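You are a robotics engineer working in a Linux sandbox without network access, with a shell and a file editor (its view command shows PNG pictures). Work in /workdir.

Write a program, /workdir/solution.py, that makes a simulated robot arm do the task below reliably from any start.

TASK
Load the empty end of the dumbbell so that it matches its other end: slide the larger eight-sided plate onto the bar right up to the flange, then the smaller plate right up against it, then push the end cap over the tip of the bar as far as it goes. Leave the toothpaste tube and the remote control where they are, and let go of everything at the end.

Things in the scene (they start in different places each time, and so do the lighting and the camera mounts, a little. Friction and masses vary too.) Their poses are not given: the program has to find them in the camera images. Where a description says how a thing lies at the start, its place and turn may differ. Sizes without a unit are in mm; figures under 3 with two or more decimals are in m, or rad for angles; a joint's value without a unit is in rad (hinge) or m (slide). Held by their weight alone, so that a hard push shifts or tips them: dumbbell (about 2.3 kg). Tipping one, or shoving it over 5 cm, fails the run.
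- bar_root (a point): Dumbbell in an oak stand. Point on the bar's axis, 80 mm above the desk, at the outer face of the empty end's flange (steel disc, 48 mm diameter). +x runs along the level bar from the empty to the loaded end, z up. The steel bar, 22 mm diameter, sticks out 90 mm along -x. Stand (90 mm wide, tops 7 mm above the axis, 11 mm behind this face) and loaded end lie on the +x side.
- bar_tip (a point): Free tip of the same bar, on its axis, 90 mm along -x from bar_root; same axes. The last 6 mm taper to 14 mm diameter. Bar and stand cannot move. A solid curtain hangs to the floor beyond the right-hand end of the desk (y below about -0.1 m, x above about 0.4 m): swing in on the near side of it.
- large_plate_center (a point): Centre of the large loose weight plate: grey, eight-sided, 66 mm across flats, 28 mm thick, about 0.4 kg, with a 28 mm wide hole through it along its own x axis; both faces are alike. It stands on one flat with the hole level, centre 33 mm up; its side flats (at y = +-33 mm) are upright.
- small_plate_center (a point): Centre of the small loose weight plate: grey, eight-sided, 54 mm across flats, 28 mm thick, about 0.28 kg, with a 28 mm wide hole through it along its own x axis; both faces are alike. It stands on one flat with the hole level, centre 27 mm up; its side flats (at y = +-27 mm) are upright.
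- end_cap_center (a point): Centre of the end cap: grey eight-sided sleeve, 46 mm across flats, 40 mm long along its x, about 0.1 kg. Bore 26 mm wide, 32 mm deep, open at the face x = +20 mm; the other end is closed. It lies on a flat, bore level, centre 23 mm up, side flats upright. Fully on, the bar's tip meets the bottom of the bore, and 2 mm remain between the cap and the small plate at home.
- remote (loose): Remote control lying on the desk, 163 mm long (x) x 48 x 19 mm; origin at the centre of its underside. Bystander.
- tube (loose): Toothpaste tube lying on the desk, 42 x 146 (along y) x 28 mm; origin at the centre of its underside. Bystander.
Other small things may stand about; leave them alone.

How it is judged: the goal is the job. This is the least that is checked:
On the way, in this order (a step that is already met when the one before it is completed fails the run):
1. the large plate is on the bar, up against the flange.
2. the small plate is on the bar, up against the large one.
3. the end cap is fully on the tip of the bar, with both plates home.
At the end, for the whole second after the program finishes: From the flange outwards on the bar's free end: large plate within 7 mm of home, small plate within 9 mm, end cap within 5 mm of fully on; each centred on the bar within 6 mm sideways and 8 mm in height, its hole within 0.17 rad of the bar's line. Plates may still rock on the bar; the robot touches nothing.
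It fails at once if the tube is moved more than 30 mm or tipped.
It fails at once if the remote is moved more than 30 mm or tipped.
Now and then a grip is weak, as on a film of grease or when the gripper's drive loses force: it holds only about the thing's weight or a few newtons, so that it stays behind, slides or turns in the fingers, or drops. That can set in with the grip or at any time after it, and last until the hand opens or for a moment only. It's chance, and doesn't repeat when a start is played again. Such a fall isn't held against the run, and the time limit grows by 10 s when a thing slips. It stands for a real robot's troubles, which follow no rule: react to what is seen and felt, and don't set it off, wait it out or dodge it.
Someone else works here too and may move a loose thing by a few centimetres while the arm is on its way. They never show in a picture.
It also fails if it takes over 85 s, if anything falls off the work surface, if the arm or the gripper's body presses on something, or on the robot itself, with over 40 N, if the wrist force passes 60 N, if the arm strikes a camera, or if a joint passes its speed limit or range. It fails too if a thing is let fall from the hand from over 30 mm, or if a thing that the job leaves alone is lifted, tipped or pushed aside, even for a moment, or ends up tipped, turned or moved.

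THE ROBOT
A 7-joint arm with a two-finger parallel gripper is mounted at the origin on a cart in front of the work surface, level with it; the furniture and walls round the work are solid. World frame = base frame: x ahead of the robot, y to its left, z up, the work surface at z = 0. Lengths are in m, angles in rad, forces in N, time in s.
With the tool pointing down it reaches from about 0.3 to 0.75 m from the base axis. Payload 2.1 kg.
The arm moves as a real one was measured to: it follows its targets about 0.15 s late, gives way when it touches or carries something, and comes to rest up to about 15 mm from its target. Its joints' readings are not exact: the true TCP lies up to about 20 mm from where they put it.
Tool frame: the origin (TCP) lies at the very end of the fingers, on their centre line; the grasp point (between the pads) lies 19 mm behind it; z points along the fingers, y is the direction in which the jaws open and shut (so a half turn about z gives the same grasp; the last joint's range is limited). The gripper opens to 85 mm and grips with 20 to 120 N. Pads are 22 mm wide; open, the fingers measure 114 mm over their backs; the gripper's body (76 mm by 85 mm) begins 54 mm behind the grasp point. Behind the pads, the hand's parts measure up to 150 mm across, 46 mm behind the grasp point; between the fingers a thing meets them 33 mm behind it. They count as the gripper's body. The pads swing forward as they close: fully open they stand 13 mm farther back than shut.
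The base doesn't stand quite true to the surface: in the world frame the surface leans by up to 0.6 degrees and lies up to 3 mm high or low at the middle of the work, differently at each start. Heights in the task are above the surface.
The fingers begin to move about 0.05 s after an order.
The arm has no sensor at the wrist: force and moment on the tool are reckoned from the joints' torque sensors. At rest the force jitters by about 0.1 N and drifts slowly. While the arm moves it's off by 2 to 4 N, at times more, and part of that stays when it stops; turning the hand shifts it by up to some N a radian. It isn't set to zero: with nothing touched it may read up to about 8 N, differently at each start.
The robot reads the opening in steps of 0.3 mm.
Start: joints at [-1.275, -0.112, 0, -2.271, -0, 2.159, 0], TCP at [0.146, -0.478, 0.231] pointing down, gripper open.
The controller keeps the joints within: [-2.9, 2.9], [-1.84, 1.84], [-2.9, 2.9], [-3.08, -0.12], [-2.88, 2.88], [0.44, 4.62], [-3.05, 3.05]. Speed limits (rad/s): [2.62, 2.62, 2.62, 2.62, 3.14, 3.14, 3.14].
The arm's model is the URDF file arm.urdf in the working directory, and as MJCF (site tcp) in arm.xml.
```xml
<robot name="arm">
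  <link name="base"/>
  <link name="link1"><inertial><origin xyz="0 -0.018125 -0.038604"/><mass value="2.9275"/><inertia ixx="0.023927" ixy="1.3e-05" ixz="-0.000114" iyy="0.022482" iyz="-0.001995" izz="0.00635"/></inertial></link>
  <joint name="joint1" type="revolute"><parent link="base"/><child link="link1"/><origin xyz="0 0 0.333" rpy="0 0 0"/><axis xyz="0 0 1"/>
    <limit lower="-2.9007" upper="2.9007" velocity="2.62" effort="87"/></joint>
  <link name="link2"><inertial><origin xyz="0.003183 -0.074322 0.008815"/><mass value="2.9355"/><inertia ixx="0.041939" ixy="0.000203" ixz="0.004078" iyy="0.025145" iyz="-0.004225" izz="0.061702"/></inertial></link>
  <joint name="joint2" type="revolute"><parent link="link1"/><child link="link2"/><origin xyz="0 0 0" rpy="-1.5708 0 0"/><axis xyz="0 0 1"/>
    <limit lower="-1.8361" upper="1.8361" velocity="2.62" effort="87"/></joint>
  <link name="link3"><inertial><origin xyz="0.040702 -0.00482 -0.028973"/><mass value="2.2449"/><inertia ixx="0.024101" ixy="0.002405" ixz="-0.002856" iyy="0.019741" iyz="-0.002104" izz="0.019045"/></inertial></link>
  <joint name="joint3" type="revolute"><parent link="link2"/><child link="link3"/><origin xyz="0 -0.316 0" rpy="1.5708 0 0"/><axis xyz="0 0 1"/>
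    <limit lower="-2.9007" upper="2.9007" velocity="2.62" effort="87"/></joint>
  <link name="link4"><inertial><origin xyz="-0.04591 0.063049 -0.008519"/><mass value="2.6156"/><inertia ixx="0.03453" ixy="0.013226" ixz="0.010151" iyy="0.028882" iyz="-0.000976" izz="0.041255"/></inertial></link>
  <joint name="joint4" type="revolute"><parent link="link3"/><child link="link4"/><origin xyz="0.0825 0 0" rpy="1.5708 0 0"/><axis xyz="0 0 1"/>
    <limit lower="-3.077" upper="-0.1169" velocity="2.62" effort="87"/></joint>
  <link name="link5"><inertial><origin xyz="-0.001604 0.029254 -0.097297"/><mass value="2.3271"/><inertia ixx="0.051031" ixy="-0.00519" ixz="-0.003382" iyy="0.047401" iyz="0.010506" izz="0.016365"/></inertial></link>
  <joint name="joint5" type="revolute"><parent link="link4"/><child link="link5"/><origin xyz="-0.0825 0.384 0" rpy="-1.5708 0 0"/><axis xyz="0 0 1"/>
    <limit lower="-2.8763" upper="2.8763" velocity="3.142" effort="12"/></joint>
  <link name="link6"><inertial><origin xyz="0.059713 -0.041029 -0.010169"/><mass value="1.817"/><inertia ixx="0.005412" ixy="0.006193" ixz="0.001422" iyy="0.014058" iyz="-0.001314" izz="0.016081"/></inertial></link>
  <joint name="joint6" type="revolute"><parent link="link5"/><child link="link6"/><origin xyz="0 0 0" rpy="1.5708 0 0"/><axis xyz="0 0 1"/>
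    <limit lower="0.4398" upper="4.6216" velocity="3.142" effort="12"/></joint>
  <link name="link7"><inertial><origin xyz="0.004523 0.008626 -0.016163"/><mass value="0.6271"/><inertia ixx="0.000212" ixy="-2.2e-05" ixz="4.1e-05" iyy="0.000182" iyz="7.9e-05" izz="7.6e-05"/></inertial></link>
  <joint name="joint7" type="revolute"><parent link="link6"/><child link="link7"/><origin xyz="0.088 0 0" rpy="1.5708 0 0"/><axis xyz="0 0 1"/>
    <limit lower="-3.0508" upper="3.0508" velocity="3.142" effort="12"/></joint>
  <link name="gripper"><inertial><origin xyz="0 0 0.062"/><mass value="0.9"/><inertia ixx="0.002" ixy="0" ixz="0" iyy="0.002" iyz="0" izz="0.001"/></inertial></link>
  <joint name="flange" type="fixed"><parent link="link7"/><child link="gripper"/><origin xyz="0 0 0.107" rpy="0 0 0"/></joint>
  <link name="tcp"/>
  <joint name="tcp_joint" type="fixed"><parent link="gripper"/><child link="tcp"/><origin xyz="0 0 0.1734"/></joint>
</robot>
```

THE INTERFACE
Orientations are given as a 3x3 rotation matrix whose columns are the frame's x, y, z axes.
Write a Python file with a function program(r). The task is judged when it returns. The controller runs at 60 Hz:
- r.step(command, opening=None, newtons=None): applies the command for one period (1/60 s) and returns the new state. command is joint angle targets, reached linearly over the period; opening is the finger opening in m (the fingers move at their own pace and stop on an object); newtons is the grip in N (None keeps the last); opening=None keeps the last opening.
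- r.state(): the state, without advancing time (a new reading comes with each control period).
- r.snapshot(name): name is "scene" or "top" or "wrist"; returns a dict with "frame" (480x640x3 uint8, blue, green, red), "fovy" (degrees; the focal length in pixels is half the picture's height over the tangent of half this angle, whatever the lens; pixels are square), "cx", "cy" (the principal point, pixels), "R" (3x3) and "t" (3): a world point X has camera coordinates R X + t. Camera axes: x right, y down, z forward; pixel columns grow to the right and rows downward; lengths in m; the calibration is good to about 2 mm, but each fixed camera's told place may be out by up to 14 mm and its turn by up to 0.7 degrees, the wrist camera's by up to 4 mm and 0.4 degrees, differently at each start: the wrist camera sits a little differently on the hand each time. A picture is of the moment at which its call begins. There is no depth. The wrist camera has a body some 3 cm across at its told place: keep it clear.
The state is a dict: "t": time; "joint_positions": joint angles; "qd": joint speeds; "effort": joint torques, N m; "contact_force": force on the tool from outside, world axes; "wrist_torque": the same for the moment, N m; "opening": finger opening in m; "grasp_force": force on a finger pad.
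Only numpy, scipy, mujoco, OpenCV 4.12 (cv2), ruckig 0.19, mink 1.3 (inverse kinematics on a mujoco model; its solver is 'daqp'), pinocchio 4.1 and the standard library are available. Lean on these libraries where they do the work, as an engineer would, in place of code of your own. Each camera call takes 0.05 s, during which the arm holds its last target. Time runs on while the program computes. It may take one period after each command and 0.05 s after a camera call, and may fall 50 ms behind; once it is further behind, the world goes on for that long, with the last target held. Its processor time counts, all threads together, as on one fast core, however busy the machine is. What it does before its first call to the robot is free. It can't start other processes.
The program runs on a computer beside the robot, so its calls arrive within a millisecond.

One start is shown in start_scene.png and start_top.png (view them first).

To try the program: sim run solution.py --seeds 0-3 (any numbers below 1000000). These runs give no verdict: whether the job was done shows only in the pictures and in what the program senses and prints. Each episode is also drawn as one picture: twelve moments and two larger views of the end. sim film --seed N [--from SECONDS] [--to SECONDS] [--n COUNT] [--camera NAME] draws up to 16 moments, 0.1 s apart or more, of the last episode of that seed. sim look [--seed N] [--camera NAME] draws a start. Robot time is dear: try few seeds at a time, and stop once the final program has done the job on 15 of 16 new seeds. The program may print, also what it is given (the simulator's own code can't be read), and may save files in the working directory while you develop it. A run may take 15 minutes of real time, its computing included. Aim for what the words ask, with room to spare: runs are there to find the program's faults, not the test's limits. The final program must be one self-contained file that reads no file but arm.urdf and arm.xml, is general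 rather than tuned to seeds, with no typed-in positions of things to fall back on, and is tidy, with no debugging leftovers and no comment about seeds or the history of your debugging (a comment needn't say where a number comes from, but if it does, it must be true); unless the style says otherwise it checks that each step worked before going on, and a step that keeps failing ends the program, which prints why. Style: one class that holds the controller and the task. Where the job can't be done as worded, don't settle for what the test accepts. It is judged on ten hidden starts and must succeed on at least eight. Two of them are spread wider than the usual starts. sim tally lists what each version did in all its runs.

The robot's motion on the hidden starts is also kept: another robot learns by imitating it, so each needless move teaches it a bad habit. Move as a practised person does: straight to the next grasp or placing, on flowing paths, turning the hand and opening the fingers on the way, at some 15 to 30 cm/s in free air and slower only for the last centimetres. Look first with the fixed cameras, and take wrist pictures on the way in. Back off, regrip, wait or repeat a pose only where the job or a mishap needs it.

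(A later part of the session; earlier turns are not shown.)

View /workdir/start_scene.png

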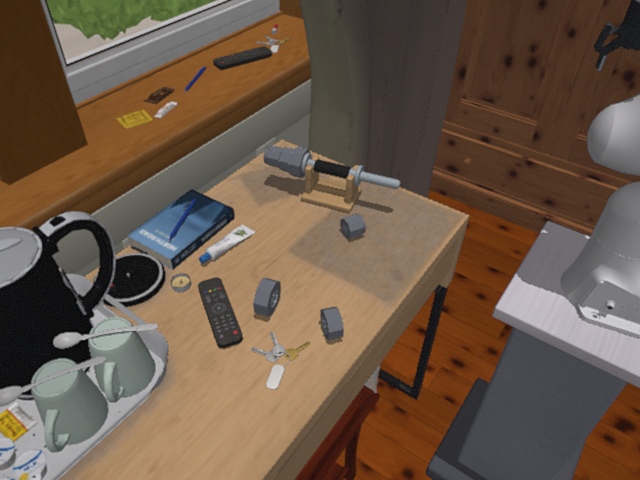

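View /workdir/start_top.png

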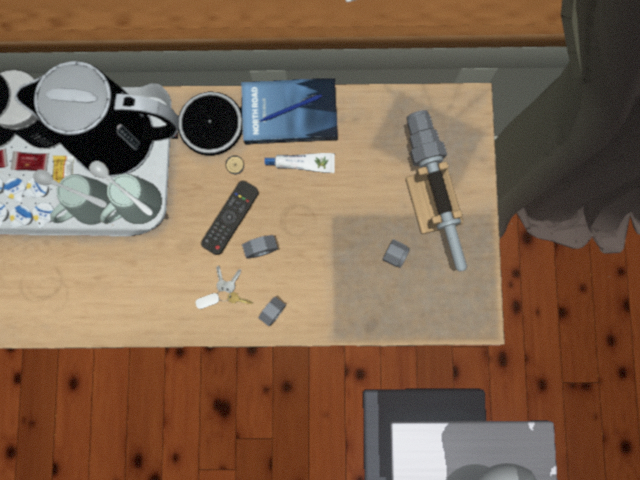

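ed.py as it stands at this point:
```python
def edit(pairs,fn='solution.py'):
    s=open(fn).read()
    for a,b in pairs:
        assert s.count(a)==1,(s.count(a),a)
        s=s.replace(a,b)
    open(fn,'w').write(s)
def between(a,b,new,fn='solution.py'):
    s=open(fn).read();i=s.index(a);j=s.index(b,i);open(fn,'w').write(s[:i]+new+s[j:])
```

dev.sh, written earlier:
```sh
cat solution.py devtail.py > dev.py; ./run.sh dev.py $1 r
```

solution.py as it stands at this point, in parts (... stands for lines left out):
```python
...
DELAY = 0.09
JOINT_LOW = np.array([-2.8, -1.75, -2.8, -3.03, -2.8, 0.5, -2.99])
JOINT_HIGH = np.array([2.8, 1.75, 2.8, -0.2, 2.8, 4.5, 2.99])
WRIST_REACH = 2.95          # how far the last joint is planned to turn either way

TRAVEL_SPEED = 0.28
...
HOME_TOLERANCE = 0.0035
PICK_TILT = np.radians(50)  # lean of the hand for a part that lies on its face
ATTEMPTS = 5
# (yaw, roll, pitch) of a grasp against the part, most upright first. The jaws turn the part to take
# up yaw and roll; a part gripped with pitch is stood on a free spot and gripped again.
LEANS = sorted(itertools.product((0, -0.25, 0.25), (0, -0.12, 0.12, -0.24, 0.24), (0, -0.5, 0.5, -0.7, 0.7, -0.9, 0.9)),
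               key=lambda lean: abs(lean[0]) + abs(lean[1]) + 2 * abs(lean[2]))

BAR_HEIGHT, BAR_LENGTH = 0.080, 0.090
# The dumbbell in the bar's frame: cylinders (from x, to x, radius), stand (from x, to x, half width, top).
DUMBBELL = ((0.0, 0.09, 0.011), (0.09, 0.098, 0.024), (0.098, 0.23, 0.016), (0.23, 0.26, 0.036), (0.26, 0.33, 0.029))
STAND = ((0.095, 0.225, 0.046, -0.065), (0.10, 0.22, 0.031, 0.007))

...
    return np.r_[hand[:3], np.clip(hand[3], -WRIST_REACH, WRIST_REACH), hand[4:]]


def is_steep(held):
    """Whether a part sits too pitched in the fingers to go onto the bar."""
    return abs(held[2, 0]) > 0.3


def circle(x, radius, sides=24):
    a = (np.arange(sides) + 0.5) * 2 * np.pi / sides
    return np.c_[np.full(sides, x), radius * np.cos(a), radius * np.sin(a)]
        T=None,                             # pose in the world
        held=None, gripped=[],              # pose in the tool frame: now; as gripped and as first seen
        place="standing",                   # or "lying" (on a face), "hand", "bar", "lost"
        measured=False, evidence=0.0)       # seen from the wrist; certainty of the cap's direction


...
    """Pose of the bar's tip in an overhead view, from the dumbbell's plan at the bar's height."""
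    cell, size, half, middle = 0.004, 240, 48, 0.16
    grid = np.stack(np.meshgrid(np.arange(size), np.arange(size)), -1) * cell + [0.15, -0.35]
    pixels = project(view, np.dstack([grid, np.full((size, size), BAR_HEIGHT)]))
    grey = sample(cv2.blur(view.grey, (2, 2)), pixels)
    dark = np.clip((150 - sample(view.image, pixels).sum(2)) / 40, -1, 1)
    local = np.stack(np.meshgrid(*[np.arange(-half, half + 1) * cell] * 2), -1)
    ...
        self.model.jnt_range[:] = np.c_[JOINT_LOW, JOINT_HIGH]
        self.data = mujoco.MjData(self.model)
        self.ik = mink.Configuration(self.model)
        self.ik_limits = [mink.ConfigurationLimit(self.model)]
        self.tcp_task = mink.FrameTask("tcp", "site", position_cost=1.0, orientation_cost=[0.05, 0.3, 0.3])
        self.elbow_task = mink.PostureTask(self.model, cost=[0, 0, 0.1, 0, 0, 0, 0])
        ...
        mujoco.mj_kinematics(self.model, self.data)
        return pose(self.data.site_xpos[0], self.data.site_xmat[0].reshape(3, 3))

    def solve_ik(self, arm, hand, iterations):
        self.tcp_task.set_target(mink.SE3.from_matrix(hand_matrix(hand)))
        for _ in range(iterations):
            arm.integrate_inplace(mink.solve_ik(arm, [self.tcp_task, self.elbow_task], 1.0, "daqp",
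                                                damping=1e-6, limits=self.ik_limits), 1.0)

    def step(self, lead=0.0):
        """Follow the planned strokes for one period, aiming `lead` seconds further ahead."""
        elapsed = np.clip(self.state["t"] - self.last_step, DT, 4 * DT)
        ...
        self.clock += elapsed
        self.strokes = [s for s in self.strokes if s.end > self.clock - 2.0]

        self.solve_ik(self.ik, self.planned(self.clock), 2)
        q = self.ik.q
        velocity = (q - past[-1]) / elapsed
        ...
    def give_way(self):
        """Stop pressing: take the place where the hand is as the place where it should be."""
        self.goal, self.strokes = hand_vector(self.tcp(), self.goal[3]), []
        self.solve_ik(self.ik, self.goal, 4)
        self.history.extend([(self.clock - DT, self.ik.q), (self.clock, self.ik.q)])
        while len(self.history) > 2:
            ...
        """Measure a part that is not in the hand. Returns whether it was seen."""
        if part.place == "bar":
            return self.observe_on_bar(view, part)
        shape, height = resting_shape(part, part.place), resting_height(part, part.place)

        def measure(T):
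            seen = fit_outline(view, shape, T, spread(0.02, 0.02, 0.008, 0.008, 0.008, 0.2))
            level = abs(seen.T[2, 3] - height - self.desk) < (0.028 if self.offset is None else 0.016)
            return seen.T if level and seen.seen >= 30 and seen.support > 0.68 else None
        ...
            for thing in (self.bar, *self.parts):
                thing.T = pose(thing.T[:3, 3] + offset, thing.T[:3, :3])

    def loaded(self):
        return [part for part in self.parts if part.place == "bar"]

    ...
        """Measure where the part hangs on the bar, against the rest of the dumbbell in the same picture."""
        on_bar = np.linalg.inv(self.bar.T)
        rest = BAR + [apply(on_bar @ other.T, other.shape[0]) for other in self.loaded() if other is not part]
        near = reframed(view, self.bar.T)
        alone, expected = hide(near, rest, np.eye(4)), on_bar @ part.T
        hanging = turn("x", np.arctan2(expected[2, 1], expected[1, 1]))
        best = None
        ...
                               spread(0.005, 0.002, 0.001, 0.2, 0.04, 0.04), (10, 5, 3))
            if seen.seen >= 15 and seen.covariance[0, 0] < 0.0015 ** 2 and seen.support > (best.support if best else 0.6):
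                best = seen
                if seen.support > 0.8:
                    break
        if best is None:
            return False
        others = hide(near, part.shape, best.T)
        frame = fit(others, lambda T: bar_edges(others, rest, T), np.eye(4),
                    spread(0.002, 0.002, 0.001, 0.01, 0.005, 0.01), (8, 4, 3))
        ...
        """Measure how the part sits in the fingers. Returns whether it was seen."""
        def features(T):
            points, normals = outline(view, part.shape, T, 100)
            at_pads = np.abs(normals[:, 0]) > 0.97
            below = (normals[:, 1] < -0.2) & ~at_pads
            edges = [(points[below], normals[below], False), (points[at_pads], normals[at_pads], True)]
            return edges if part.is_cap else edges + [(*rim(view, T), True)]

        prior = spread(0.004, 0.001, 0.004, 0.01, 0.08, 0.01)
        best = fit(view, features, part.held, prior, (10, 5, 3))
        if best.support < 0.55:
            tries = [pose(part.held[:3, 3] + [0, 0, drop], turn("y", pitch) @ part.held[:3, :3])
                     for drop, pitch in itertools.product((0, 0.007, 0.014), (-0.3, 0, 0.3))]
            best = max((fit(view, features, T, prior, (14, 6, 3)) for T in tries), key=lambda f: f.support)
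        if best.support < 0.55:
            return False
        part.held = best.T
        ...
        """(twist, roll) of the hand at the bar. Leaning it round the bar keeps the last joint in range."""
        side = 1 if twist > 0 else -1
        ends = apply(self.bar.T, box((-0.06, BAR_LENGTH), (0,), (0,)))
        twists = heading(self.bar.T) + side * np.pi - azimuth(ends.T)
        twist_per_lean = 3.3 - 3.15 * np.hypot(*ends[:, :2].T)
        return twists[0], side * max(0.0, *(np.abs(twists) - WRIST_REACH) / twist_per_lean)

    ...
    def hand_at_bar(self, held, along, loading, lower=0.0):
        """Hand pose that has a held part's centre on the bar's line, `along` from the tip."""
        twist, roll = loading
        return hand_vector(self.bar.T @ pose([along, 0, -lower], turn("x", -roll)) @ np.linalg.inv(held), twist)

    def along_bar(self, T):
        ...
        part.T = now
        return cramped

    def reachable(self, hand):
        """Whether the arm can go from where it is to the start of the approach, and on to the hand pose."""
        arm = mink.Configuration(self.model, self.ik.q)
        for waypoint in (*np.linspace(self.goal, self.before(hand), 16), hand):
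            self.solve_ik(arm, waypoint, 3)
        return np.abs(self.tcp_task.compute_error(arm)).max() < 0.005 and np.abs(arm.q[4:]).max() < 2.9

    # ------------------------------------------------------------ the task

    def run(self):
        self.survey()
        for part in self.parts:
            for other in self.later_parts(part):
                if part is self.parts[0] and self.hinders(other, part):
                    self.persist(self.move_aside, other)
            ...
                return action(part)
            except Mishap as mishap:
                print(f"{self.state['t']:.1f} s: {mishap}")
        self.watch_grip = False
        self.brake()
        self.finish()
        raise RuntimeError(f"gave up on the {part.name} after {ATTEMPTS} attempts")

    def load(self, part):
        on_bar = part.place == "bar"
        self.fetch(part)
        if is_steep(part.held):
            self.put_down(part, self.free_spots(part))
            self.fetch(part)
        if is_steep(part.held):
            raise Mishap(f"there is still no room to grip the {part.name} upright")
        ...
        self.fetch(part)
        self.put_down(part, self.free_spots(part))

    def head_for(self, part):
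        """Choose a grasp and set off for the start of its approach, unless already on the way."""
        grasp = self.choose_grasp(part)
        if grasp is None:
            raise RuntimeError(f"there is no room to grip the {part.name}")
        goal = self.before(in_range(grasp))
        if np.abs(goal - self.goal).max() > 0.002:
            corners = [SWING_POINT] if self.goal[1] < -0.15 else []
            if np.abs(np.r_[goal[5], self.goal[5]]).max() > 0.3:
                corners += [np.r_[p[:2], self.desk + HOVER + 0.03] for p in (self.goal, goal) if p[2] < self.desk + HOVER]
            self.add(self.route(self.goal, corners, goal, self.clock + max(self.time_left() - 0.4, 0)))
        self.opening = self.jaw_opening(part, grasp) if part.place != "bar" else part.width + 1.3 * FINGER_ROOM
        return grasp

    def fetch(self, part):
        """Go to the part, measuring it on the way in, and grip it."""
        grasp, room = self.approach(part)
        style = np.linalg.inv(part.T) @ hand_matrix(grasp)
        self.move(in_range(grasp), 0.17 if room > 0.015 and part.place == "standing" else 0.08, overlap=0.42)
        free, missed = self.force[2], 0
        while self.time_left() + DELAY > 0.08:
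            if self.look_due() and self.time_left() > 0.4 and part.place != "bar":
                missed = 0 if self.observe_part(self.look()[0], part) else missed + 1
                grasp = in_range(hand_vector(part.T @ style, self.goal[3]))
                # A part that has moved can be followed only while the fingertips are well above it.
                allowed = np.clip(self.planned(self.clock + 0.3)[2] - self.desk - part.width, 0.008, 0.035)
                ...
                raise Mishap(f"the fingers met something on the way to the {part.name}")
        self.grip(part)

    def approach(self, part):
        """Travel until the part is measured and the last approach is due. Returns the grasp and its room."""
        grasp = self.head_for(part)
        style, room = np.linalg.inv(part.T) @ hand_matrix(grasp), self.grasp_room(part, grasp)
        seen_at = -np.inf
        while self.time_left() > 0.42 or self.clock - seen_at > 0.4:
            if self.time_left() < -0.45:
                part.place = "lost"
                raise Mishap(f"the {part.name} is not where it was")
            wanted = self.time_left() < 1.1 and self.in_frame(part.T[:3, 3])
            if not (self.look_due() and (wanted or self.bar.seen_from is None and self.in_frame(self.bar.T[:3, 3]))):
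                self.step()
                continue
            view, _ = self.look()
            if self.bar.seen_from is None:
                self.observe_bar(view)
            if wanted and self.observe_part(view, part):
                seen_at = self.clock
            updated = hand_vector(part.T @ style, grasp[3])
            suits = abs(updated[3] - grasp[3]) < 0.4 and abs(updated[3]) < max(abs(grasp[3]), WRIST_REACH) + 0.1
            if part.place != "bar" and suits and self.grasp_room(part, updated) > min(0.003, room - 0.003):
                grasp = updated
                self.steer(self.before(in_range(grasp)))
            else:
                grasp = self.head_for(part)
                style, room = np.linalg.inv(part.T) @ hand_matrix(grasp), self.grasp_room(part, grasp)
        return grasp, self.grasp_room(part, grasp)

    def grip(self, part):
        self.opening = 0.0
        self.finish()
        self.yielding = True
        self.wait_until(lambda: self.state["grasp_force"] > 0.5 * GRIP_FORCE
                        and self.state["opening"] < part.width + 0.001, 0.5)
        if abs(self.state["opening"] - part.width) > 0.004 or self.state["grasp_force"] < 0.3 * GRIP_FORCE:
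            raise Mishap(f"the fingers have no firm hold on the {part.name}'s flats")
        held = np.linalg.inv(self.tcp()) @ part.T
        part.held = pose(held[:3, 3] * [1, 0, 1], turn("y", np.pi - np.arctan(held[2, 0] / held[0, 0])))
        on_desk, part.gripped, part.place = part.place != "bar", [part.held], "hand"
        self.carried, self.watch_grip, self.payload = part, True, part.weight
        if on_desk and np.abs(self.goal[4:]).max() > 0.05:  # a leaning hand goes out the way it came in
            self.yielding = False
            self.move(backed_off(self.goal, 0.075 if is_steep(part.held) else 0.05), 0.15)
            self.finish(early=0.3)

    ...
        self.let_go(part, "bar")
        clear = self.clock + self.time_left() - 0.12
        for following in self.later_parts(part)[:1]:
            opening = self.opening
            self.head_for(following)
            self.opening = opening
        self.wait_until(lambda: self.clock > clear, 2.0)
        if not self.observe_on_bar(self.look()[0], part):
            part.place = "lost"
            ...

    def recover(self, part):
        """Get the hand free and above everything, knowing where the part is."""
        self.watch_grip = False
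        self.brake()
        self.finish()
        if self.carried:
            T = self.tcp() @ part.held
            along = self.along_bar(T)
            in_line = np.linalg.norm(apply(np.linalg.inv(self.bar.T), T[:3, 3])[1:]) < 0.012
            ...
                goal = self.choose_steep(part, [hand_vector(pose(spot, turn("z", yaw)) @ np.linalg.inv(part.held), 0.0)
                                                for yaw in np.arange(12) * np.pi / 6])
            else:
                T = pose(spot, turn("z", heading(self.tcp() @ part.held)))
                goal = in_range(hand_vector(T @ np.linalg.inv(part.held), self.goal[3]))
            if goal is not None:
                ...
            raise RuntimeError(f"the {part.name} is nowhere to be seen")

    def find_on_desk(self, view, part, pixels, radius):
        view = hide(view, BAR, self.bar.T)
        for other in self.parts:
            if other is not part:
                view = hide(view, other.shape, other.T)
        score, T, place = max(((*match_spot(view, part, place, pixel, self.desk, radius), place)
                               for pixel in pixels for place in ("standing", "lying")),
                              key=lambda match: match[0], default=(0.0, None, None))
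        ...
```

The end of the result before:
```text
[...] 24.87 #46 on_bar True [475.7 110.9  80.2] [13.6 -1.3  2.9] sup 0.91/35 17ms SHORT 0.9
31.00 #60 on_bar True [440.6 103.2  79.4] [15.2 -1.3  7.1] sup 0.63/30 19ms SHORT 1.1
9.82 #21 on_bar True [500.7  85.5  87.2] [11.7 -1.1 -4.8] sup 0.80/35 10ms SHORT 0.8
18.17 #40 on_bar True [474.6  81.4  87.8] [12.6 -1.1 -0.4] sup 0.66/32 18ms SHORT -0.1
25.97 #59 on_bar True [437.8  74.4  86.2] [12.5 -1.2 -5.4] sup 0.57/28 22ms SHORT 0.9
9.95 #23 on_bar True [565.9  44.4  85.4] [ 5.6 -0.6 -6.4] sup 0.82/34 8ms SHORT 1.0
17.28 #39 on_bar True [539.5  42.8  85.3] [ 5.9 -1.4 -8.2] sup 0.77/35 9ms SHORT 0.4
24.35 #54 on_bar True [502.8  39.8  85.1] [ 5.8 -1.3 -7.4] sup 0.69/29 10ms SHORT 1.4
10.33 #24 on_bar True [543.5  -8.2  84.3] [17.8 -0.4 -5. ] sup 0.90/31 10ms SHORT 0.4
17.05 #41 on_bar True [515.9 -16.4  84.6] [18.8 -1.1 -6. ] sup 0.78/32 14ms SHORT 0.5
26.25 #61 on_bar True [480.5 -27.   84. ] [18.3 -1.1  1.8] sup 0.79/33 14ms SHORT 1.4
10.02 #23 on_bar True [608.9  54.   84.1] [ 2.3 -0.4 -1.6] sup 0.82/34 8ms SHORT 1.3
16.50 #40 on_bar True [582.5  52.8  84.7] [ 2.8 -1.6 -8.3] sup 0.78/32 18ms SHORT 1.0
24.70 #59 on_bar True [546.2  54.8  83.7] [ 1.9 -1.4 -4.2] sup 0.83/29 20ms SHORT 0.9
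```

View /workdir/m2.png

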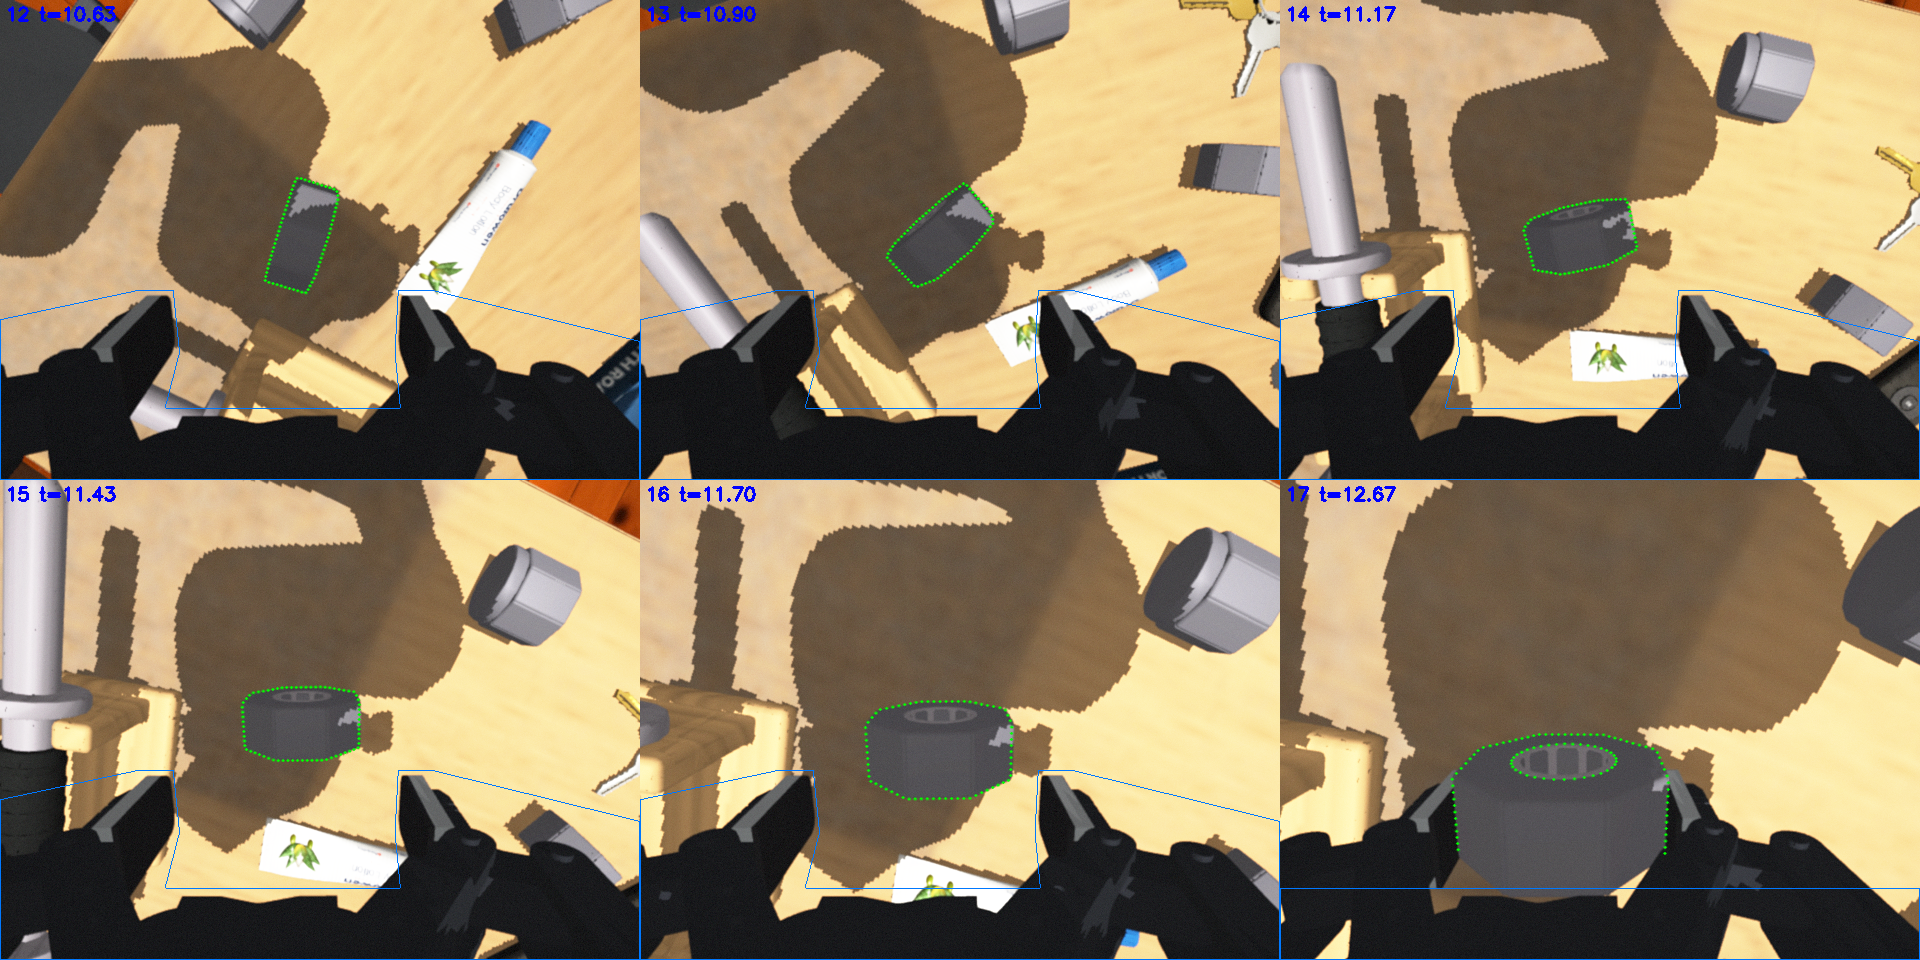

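```bash
cd /workdir; python show.py 3 i "[7,8,9]"; cp m2.png a.png; python show.py 20 i "[28,29,31]"; python - <<'E'
import cv2,numpy as np,pickle
cv2.imwrite('m2.png',np.vstack([cv2.imread('a.png'),cv2.imread('m2.png')]))
for s,a,b in ((3,5,6.6),(20,12.3,13.9)):
    log,pics,ev=pickle.load(open(f'data/r_{s}.pkl','rb'))
    print([(round(l[1]['t'],2),round(l[1]['opening']*1000,1),round(l[1]['grasp_force']),round(l[1]['contact_force'][2])) for l in log[::3] if a<l[1]['t']<b])
E
```

View /workdir/m2.png

```text
[(5.02, 84.9, 0, 0), (5.07, 84.9, 0, 1), (5.12, 79.4, 0, 1), (5.17, 72.9, 0, 0), (5.22, 67.7, 57, -3), (5.27, 67.7, 57, -5), (5.32, 67.7, 57, 0), (5.37, 67.7, 57, 4), (5.42, 67.7, 57, 3), (5.47, 67.7, 57, 3), (5.52, 67.7, 57, 3), (5.57, 67.7, 57, 3), (5.62, 67.7, 57, 3), (5.67, 67.7, 57, 3), (5.72, 67.7, 57, -1), (5.77, 67.7, 57, -4), (5.82, 67.7, 57, -5), (5.87, 67.7, 57, -7), (5.92, 67.7, 57, -9), (5.97, 67.7, 57, -7), (6.02, 67.7, 57, -7), (6.07, 67.7, 57, -6), (6.12, 67.7, 57, -5), (6.17, 67.7, 57, -4), (6.22, 67.7, 57, -5), (6.27, 67.7, 57, -4), (6.32, 67.7, 57, -4), (6.37, 67.7, 57, -5), (6.42, 67.7, 57, -4), (6.52, 67.7, 57, -5), (6.57, 67.7, 57, -4)]
[(12.35, 71.8, 0, 2), (12.4, 71.8, 0, 2), (12.45, 66.1, 0, 2), (12.5, 58.7, 0, 1), (12.55, 55.4, 53, 0), (12.6, 55.4, 53, -2), (12.65, 55.4, 54, 7), (12.7, 55.4, 54, 3), (12.75, 55.4, 54, 3), (12.8, 55.4, 54, 3), (12.85, 55.4, 54, 3), (12.9, 55.4, 54, 3), (12.95, 55.4, 54, 3), (13.0, 55.4, 54, 3), (13.05, 55.4, 53, 1), (13.1, 55.4, 53, -1), (13.15, 55.4, 53, -3), (13.2, 55.4, 53, -5), (13.25, 55.4, 53, -4), (13.3, 55.4, 53, -6), (13.35, 55.4, 53, -5), (13.4, 55.4, 53, -4), (13.45, 55.4, 53, -3), (13.5, 55.4, 53, -3), (13.55, 55.4, 53, -3), (13.6, 55.4, 53, -3), (13.65, 55.4, 53, -2), (13.7, 55.4, 53, -3), (13.75, 55.4, 53, -3), (13.85, 55.4, 53, -2)]
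```

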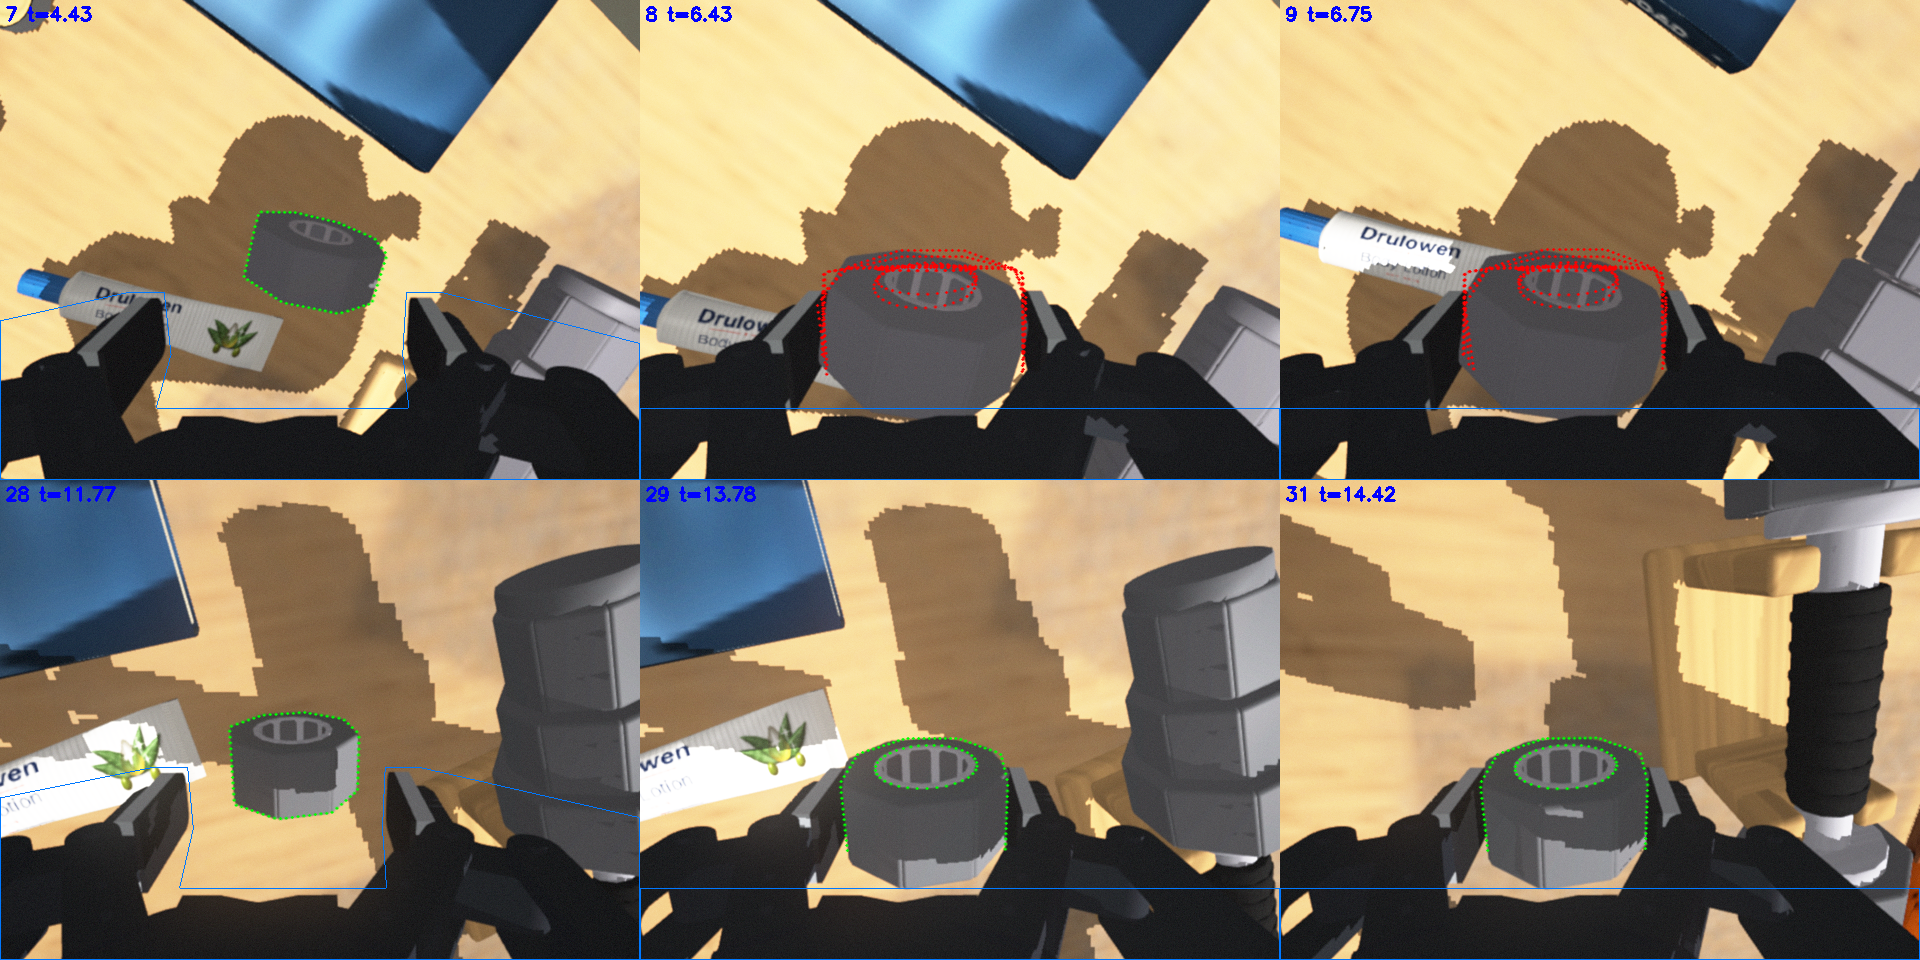

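```bash
cd /workdir; python - <<'E'
from ed import *
between("# (yaw, roll, pitch) of a grasp","\n\nBAR_HEIGHT",'''# (yaw, roll, pitch) of a grasp against the part, most upright first. A plate gripped with yaw, or
# any part gripped with pitch, has to be stood on a free spot and gripped again.
LEANS = sorted(itertools.product((0, -0.25, 0.25), (0, -0.12, 0.12, -0.24, 0.24), (0, -0.5, 0.5, -0.7, 0.7, -0.9, 0.9)),
               key=lambda lean: 2 * abs(lean[0]) + abs(lean[1]) + 2 * abs(lean[2]))''')
between("def is_steep","def circle",'''def is_steep(part):
    return abs(part.held[2, 0]) > 0.3


def is_askew(part):
    """Whether the part sits too crookedly in the fingers to be pushed home."""
    return is_steep(part) or abs(part.held[1, 0]) > (0.35 if part.is_cap else 0.15)


def squared(held, yaw=True):
    """A pose in the tool frame without its roll about the hole, and without its yaw unless `yaw`."""
    x, y, z = held[:3, 0]
    return pose(held[:3, 3], turn("yz", np.arctan2(-z, x), np.arcsin(y) if yaw else 0.0))


''')
between("    def reachable","    # ------------------------------------------------------------ the task",'''    def reachable(self, hand):
        """Whether the arm can go smoothly from where it is to the start of the approach, and on to the pose."""
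        arm = mink.Configuration(self.model, self.ik.q)
        for waypoint in np.linspace(self.planned(self.clock), self.goal, 4):
            self.solve_ik(arm, waypoint, 2, 1.0)
        for waypoint in np.vstack([np.linspace(self.goal, self.before(hand), 20), np.linspace(self.before(hand), hand, 4)]):
            previous = arm.q
            self.solve_ik(arm, waypoint, 2, 1.0)
            if np.abs(arm.q - previous).max() > 0.4 or np.abs(self.tcp_task.compute_error(arm)[:3]).max() > 0.01:
                return False
        return np.abs(self.tcp_task.compute_error(arm)).max() < 0.005

''')
between("    def solve_ik","    def step(self",'''    def solve_ik(self, arm, hand, iterations, duration):
        """Move the arm's model towards the hand pose, as far as its joints can go in `duration`."""
        self.tcp_task.set_target(mink.SE3.from_matrix(hand_matrix(hand)))
        dt = duration / iterations
        for _ in range(iterations):
            arm.integrate_inplace(mink.solve_ik(arm, [self.tcp_task, self.elbow_task], dt, "daqp",
                                                damping=1e-6, limits=self.ik_limits), dt)

''')
edit([("self.solve_ik(self.ik, self.planned(self.clock), 2)","self.solve_ik(self.ik, self.planned(self.clock), 2, elapsed)"),
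("self.solve_ik(self.ik, self.goal, 4)","self.solve_ik(self.ik, self.goal, 4, 1.0)"),
("[mink.ConfigurationLimit(self.model)]","""[mink.ConfigurationLimit(self.model),
                          mink.VelocityLimit(self.model, {f"joint{i + 1}": v for i, v in enumerate(JOINT_SPEED)})]"""),
("WRIST_REACH = ","JOINT_SPEED = (1.9, 1.9, 1.9, 1.9, 2.2, 2.2, 2.4)\nWRIST_REACH = "),
("        if is_steep(part.held):\n            self.put_down","        if is_askew(part):\n            self.put_down"),
("        if is_steep(part.held):\n            raise","        if is_askew(part):\n            raise"),
("0.075 if is_steep(part.held)","0.075 if is_steep(part)"),("            if is_steep(part.held):","            if is_steep(part):"),
('''T = pose(spot, turn("z", heading(self.tcp() @ part.held)))''','''T = pose(spot, turn("z", azimuth(spot) + np.clip(self.goal[3], -2.7, 2.7) + np.pi))'''),
('''        held = np.linalg.inv(self.tcp()) @ part.T
        part.held = pose(held[:3, 3] * [1, 0, 1], turn("y", np.pi - np.arctan(held[2, 0] / held[0, 0])))
''','''        held = np.linalg.inv(self.tcp()) @ part.T
        held[1, 3] = 0.0
        if part.place != "standing":
            held = squared(held, yaw=False)
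        part.held = held if held[0, 0] < 0 else held @ HALF_TURN
'''),
("turn(\"x\", -roll)) @ np.linalg.inv(held), twist)","turn(\"x\", -roll)) @ np.linalg.inv(squared(held)), twist)"),
("        twists = heading(self.bar.T) + side * np.pi - azimuth(ends.T)\n","        askew = np.arcsin(self.carried.held[1, 0]) if self.carried else 0.0\n        twists = heading(self.bar.T) + side * np.pi - askew - azimuth(ends.T)\n"),
("np.abs(normals[:, 0]) > 0.97","np.abs(normals[:, 0]) > 0.93"),
('''        if best.support < 0.55:
            tries = [pose(part.held[:3, 3] + [0, 0, drop], turn("y", pitch) @ part.held[:3, :3])
                     for drop, pitch in itertools.product((0, 0.007, 0.014), (-0.3, 0, 0.3))]
            best = max((fit(view, features, T, prior, (14, 6, 3)) for T in tries), key=lambda f: f.support)
''','''        square = squared(part.held, yaw=False)
        for drop, pitch in ((0, 0), (0.008, 0), (0.016, 0), (0.003, 0.3), (0.003, -0.3)):
            if best.support < 0.6:
                T = pose(square[:3, 3] + [0, 0, drop], turn("y", pitch) @ square[:3, :3])
                best = max(best, fit(view, features, T, prior, (14, 6, 3)), key=lambda seen: seen.support)
'''),
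("prior = spread(0.004, 0.001, 0.004, 0.01, 0.08, 0.01)","prior = spread(0.004, 0.001, 0.004, 0.03, 0.08, 0.02)"),
("        if best.support < 0.55:\n            return False","        if best.support < 0.5:\n            return False"),
("    def loaded(self):",'''    def hide_all_but(self, view, part):
        """A copy of the view without the dumbbell and the other parts, once their places can be trusted."""
        if self.offset is None:
            return view
        view = hide(view, [np.vstack([circle(x0, r, 12), circle(x1, r, 12)]) for x0, x1, r in DUMBBELL], self.bar.T)
        for other in self.parts:
            if other is not part:
                view = hide(view, other.shape, other.T)
        return view

    def loaded(self):'''),
("resting_height(part, part.place)\n\n        def measure","resting_height(part, part.place)\n        view = self.hide_all_but(view, part)\n\n        def measure"),
('''        near = reframed(view, self.bar.T)
        alone, expected = hide(near, rest, np.eye(4)), on_bar @ part.T''','''        alone, expected = reframed(self.hide_all_but(view, part), self.bar.T), on_bar @ part.T'''),
("others = hide(near, part.shape, best.T)","others = hide(reframed(view, self.bar.T), part.shape, best.T)"),
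("if seen.support > 0.8:","if seen.support > 0.75:"),
('''        view = hide(view, BAR, self.bar.T)
        for other in self.parts:
            if other is not part:
                view = hide(view, other.shape, other.T)
        score, T, place''','''        view = self.hide_all_but(view, part)
        score, T, place'''),
("        measured=False, evidence=0.0) ","        grasp=None,                         # the chosen hand pose, in the part's frame\n        measured=False, evidence=0.0) "),
])
between("    def head_for","    def fetch(",'''    def head_for(self, part):
        """Choose a grasp and set off for the start of its approach."""
        grasp = self.choose_grasp(part)
        if grasp is None:
            raise RuntimeError(f"there is no room to grip the {part.name}")
        part.grasp = np.linalg.inv(part.T) @ hand_matrix(grasp)
        goal, corners = self.before(in_range(grasp)), []
        if self.goal[1] < -0.15:
            corners = [SWING_POINT]
        elif max(abs(goal[5]), abs(self.goal[5])) > 0.3 and np.linalg.norm((goal - self.goal)[:3]) > 0.05:
            corners = [np.r_[p[:2], self.desk + HOVER + 0.02] for p in (self.goal, goal) if p[2] < self.desk + HOVER - 0.02]
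        start = self.clock + max(self.time_left() - 0.4, 0)
        if self.time_left() > 0 and self.planned(self.clock)[2] > self.desk + HOVER - 0.01:
            start = self.clock
        self.add(self.route(self.goal, corners, goal, start))

    def grasp_of(self, part):
        """The chosen grasp, where the part is now thought to be."""
        return hand_vector(part.T @ part.grasp, self.goal[3])

''')
between("    def approach(","    def grip(",'''    def approach(self, part):
        """Travel until the part is measured and the last approach is due."""
        if part.grasp is None:
            self.head_for(part)
        room, seen_at = self.grasp_room(part, self.grasp_of(part)), -np.inf
        while self.time_left() > 0.42 or self.clock - seen_at > 0.4:
            if self.time_left() < -0.45:
                part.place = "lost"
                raise Mishap(f"the {part.name} is not where it was")
            grasp = self.grasp_of(part)
            if self.time_left() < 1.0:
                self.opening = self.jaw_opening(part, grasp)
            wanted = self.time_left() < 1.1 and self.in_frame(part.T[:3, 3])
            if not (self.look_due() and (wanted or self.bar.seen_from is None and self.in_frame(self.bar.T[:3, 3]))):
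                self.step()
                continue
            view, _ = self.look()
            if self.bar.seen_from is None:
                self.observe_bar(view)
            if wanted and self.observe_part(view, part):
                seen_at = self.clock
            if part.place == "bar":
                continue
            updated = self.grasp_of(part)
            turned = abs(updated[3] - grasp[3]) > 0.4 or abs(updated[3]) > max(abs(grasp[3]), WRIST_REACH) + 0.1
            leans_needlessly = np.abs(grasp[4:]).max() > 0.05 and np.linalg.norm((updated - grasp)[:2]) > 0.012
            if turned or leans_needlessly or self.grasp_room(part, updated) < min(0.003, room - 0.003):
                self.head_for(part)
                room = self.grasp_room(part, self.grasp_of(part))
            else:
                self.steer(self.before(in_range(updated)))

''')
edit([('''        grasp, room = self.approach(part)
        style = np.linalg.inv(part.T) @ hand_matrix(grasp)
        self.move(in_range(grasp), 0.17 if room > 0.015 and part.place == "standing" else 0.08, overlap=0.42)''','''        self.approach(part)
        grasp = self.choose_grasp(part) if part.place == "bar" else self.grasp_of(part)
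        roomy = part.place == "standing" and self.grasp_room(part, grasp) > 0.012
        self.move(in_range(grasp), 0.17 if roomy else 0.08, overlap=0.42)'''),
("in_range(hand_vector(part.T @ style, self.goal[3]))","in_range(self.grasp_of(part))"),
("            opening = self.opening\n            self.head_for(following)\n            self.opening = opening\n","            self.head_for(following)\n"),
("on_desk, part.gripped, part.place = part.place != \"bar\", [part.held], \"hand\"","on_desk = part.place != \"bar\"\n        part.gripped, part.place, part.grasp = [part.held], \"hand\", None"),
("        self.watch_grip = False\n        self.brake()\n        self.finish()\n        if self.carried:","        self.watch_grip = False\n        for other in self.parts:\n            other.grasp = None\n        self.brake()\n        self.finish()\n        if self.carried:"),
])
E
bash dev.sh 5,20,3 | grep -v drawn; python show.py 5 ep 9 32 | sed -n '/leave large/,/slide_on/p'; sim film --seed 5 --from 10 --to 21 --n 16 --camera scene
```

View /workdir/m.png

```text
seed 5: ran (34.63 s, 0.58 s of it while the program computed)
  peaks (forces smoothed over 0.04 s; joint_speed as a share of its limit): {'wrist_N': 12.23, 'joint_speed': 0.92}
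  printed:
    25.5 s: the grip on the end cap has gone slack
    DONE 33.2 [' 0.4', ' 0.3', ' 0.7']
seed 20: ran (27.14 s, 0.24 s of it while the program computed)
  peaks (forces smoothed over 0.04 s; joint_speed as a share of its limit): {'wrist_N': 9.68, 'joint_speed': 0.7}; upsets: ['large_plate was moved 26 mm at 3.1 s']
  printed:
    DONE 25.8 [' 1.0', ' 0.4', ' 1.4']
seed 3: ran (27.37 s, 0.27 s of it while the program computed)
  peaks (forces smoothed over 0.04 s; joint_speed as a share of its limit): {'wrist_N': 10.82, 'joint_speed': 0.78}; upsets: ['large_plate was moved 25 mm at 3.2 s']
  printed:
    DONE 25.9 [' 0.2', ' 0.6', ' 1.0']
3 run
9.55 == leave large plate goal [505.1 147.9  69. ] [170.7   1.1  -1.2]
9.55 == let_go large plate goal [505.1 147.9  69. ] [170.7   1.1  -1.2]
10.55 #25 on_bar True [507.1 149.4  85. ] [ 7.2 -0.4  0. ] sup 0.95/41 14ms SHORT 0.4
10.55 == fetch small plate goal [474.  273.9  96.6] [ 50.7  -0.  -51.6]
11.00 #26 part True [457.  192.9  31.9] [68.  0.  0.] sup 0.98/46 13ms
11.27 #27 part False [457.  192.9  31.9] [68.  0.  0.] sup 1.00/24 13ms
11.53 #28 part True [459.1 195.5  29.8] [68.4  0.   0. ] sup 1.00/50 8ms
11.80 #29 part True [462.6 193.9  30.1] [67.5  0.   0. ] sup 0.97/70 6ms
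12.07 #30 part True [461.3 190.1  29. ] [67.9  0.   0. ] sup 1.00/70 8ms
12.33 #31 part True [460.9 191.2  29.5] [68.  0.  0.] sup 0.97/70 6ms
12.77 == grip small plate goal [459.5 181.3  19.6] [ 60.8  -0.  -51.6]
13.65 == put_down small plate goal [467.4 239.5  66.2] [ 55.2   0.  -51.6]
15.10 == let_go small plate goal [469.3 251.5  22.6] [ 76.1  -0.3 -51.4]
15.17 == fetch small plate goal [445.8 342.3  97.4] [ 66.8  -0.3 -51.4]
16.58 #32 part True [472.9 259.   30.3] [-85.3   0.    0. ] sup 1.00/70 14ms
16.85 #33 part True [472.1 258.3  31.6] [-85.6   0.    0. ] sup 0.99/70 5ms
17.12 #34 part True [471.3 256.8  31.9] [-85.4   0.    0. ] sup 1.00/70 6ms
17.38 #35 part True [470.7 255.8  30.2] [-85.3   0.    0. ] sup 0.99/70 7ms
17.65 #36 part True [469.8 255.9  30.6] [-85.5   0.    0. ] sup 1.00/70 5ms
17.92 #37 part True [468.5 256.7  31.1] [-85.2   0.    0. ] sup 0.99/70 3ms
18.35 == grip small plate goal [468.3 258.2  17.1] [65.9  0.   0. ]
18.52 == carry small plate goal [468.3 258.2  17.1] [65.9  0.   0. ]
18.88 #38 held True [  0.6   0.3 -13.1] [ 0.  -0.4 -0.2] sup 0.80/102 14ms
19.20 #39 held True [  0.6   0.3 -13.2] [ 0.1 -0.4 -0.4] sup 0.82/102 12ms
19.52 #40 held True [  0.7   0.3 -13.1] [ 0.1 -0.4 -0.5] sup 0.83/102 12ms
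19.73 #41 held True [  0.7   0.3 -13.1] [ 0.1 -0.4 -0.5] sup 0.82/102 19ms
19.73 #41 bar True [431.9 141.6  82.7] [ 6.6 -0.9  0. ] sup 1.00/17 16ms rel [-26.4  94.9   2.3]
19.95 #42 held True [  0.8   0.3 -13.1] [ 0.1 -0.4 -0.6] sup 0.79/102 16ms
19.95 #42 bar True [431.8 142.3  83.1] [ 6.5 -0.9 -0. ] sup 1.00/21 16ms rel [-50.5  71.8   1.1]
20.17 #43 held True [  0.8   0.3 -13.1] [ 0.1 -0.4 -0.7] sup 0.81/102 12ms
20.17 #43 bar True [431.4 142.8  83.3] [ 6.5 -0.9  0. ] sup 1.00/29 12ms rel [-50.4  39.7  -1.4]
20.18 == slide_on small plate goal [382.7 136.8  69.5] [166.9   0.7  -0.5]
picture: /workdir/pics/part_4_5.png
```

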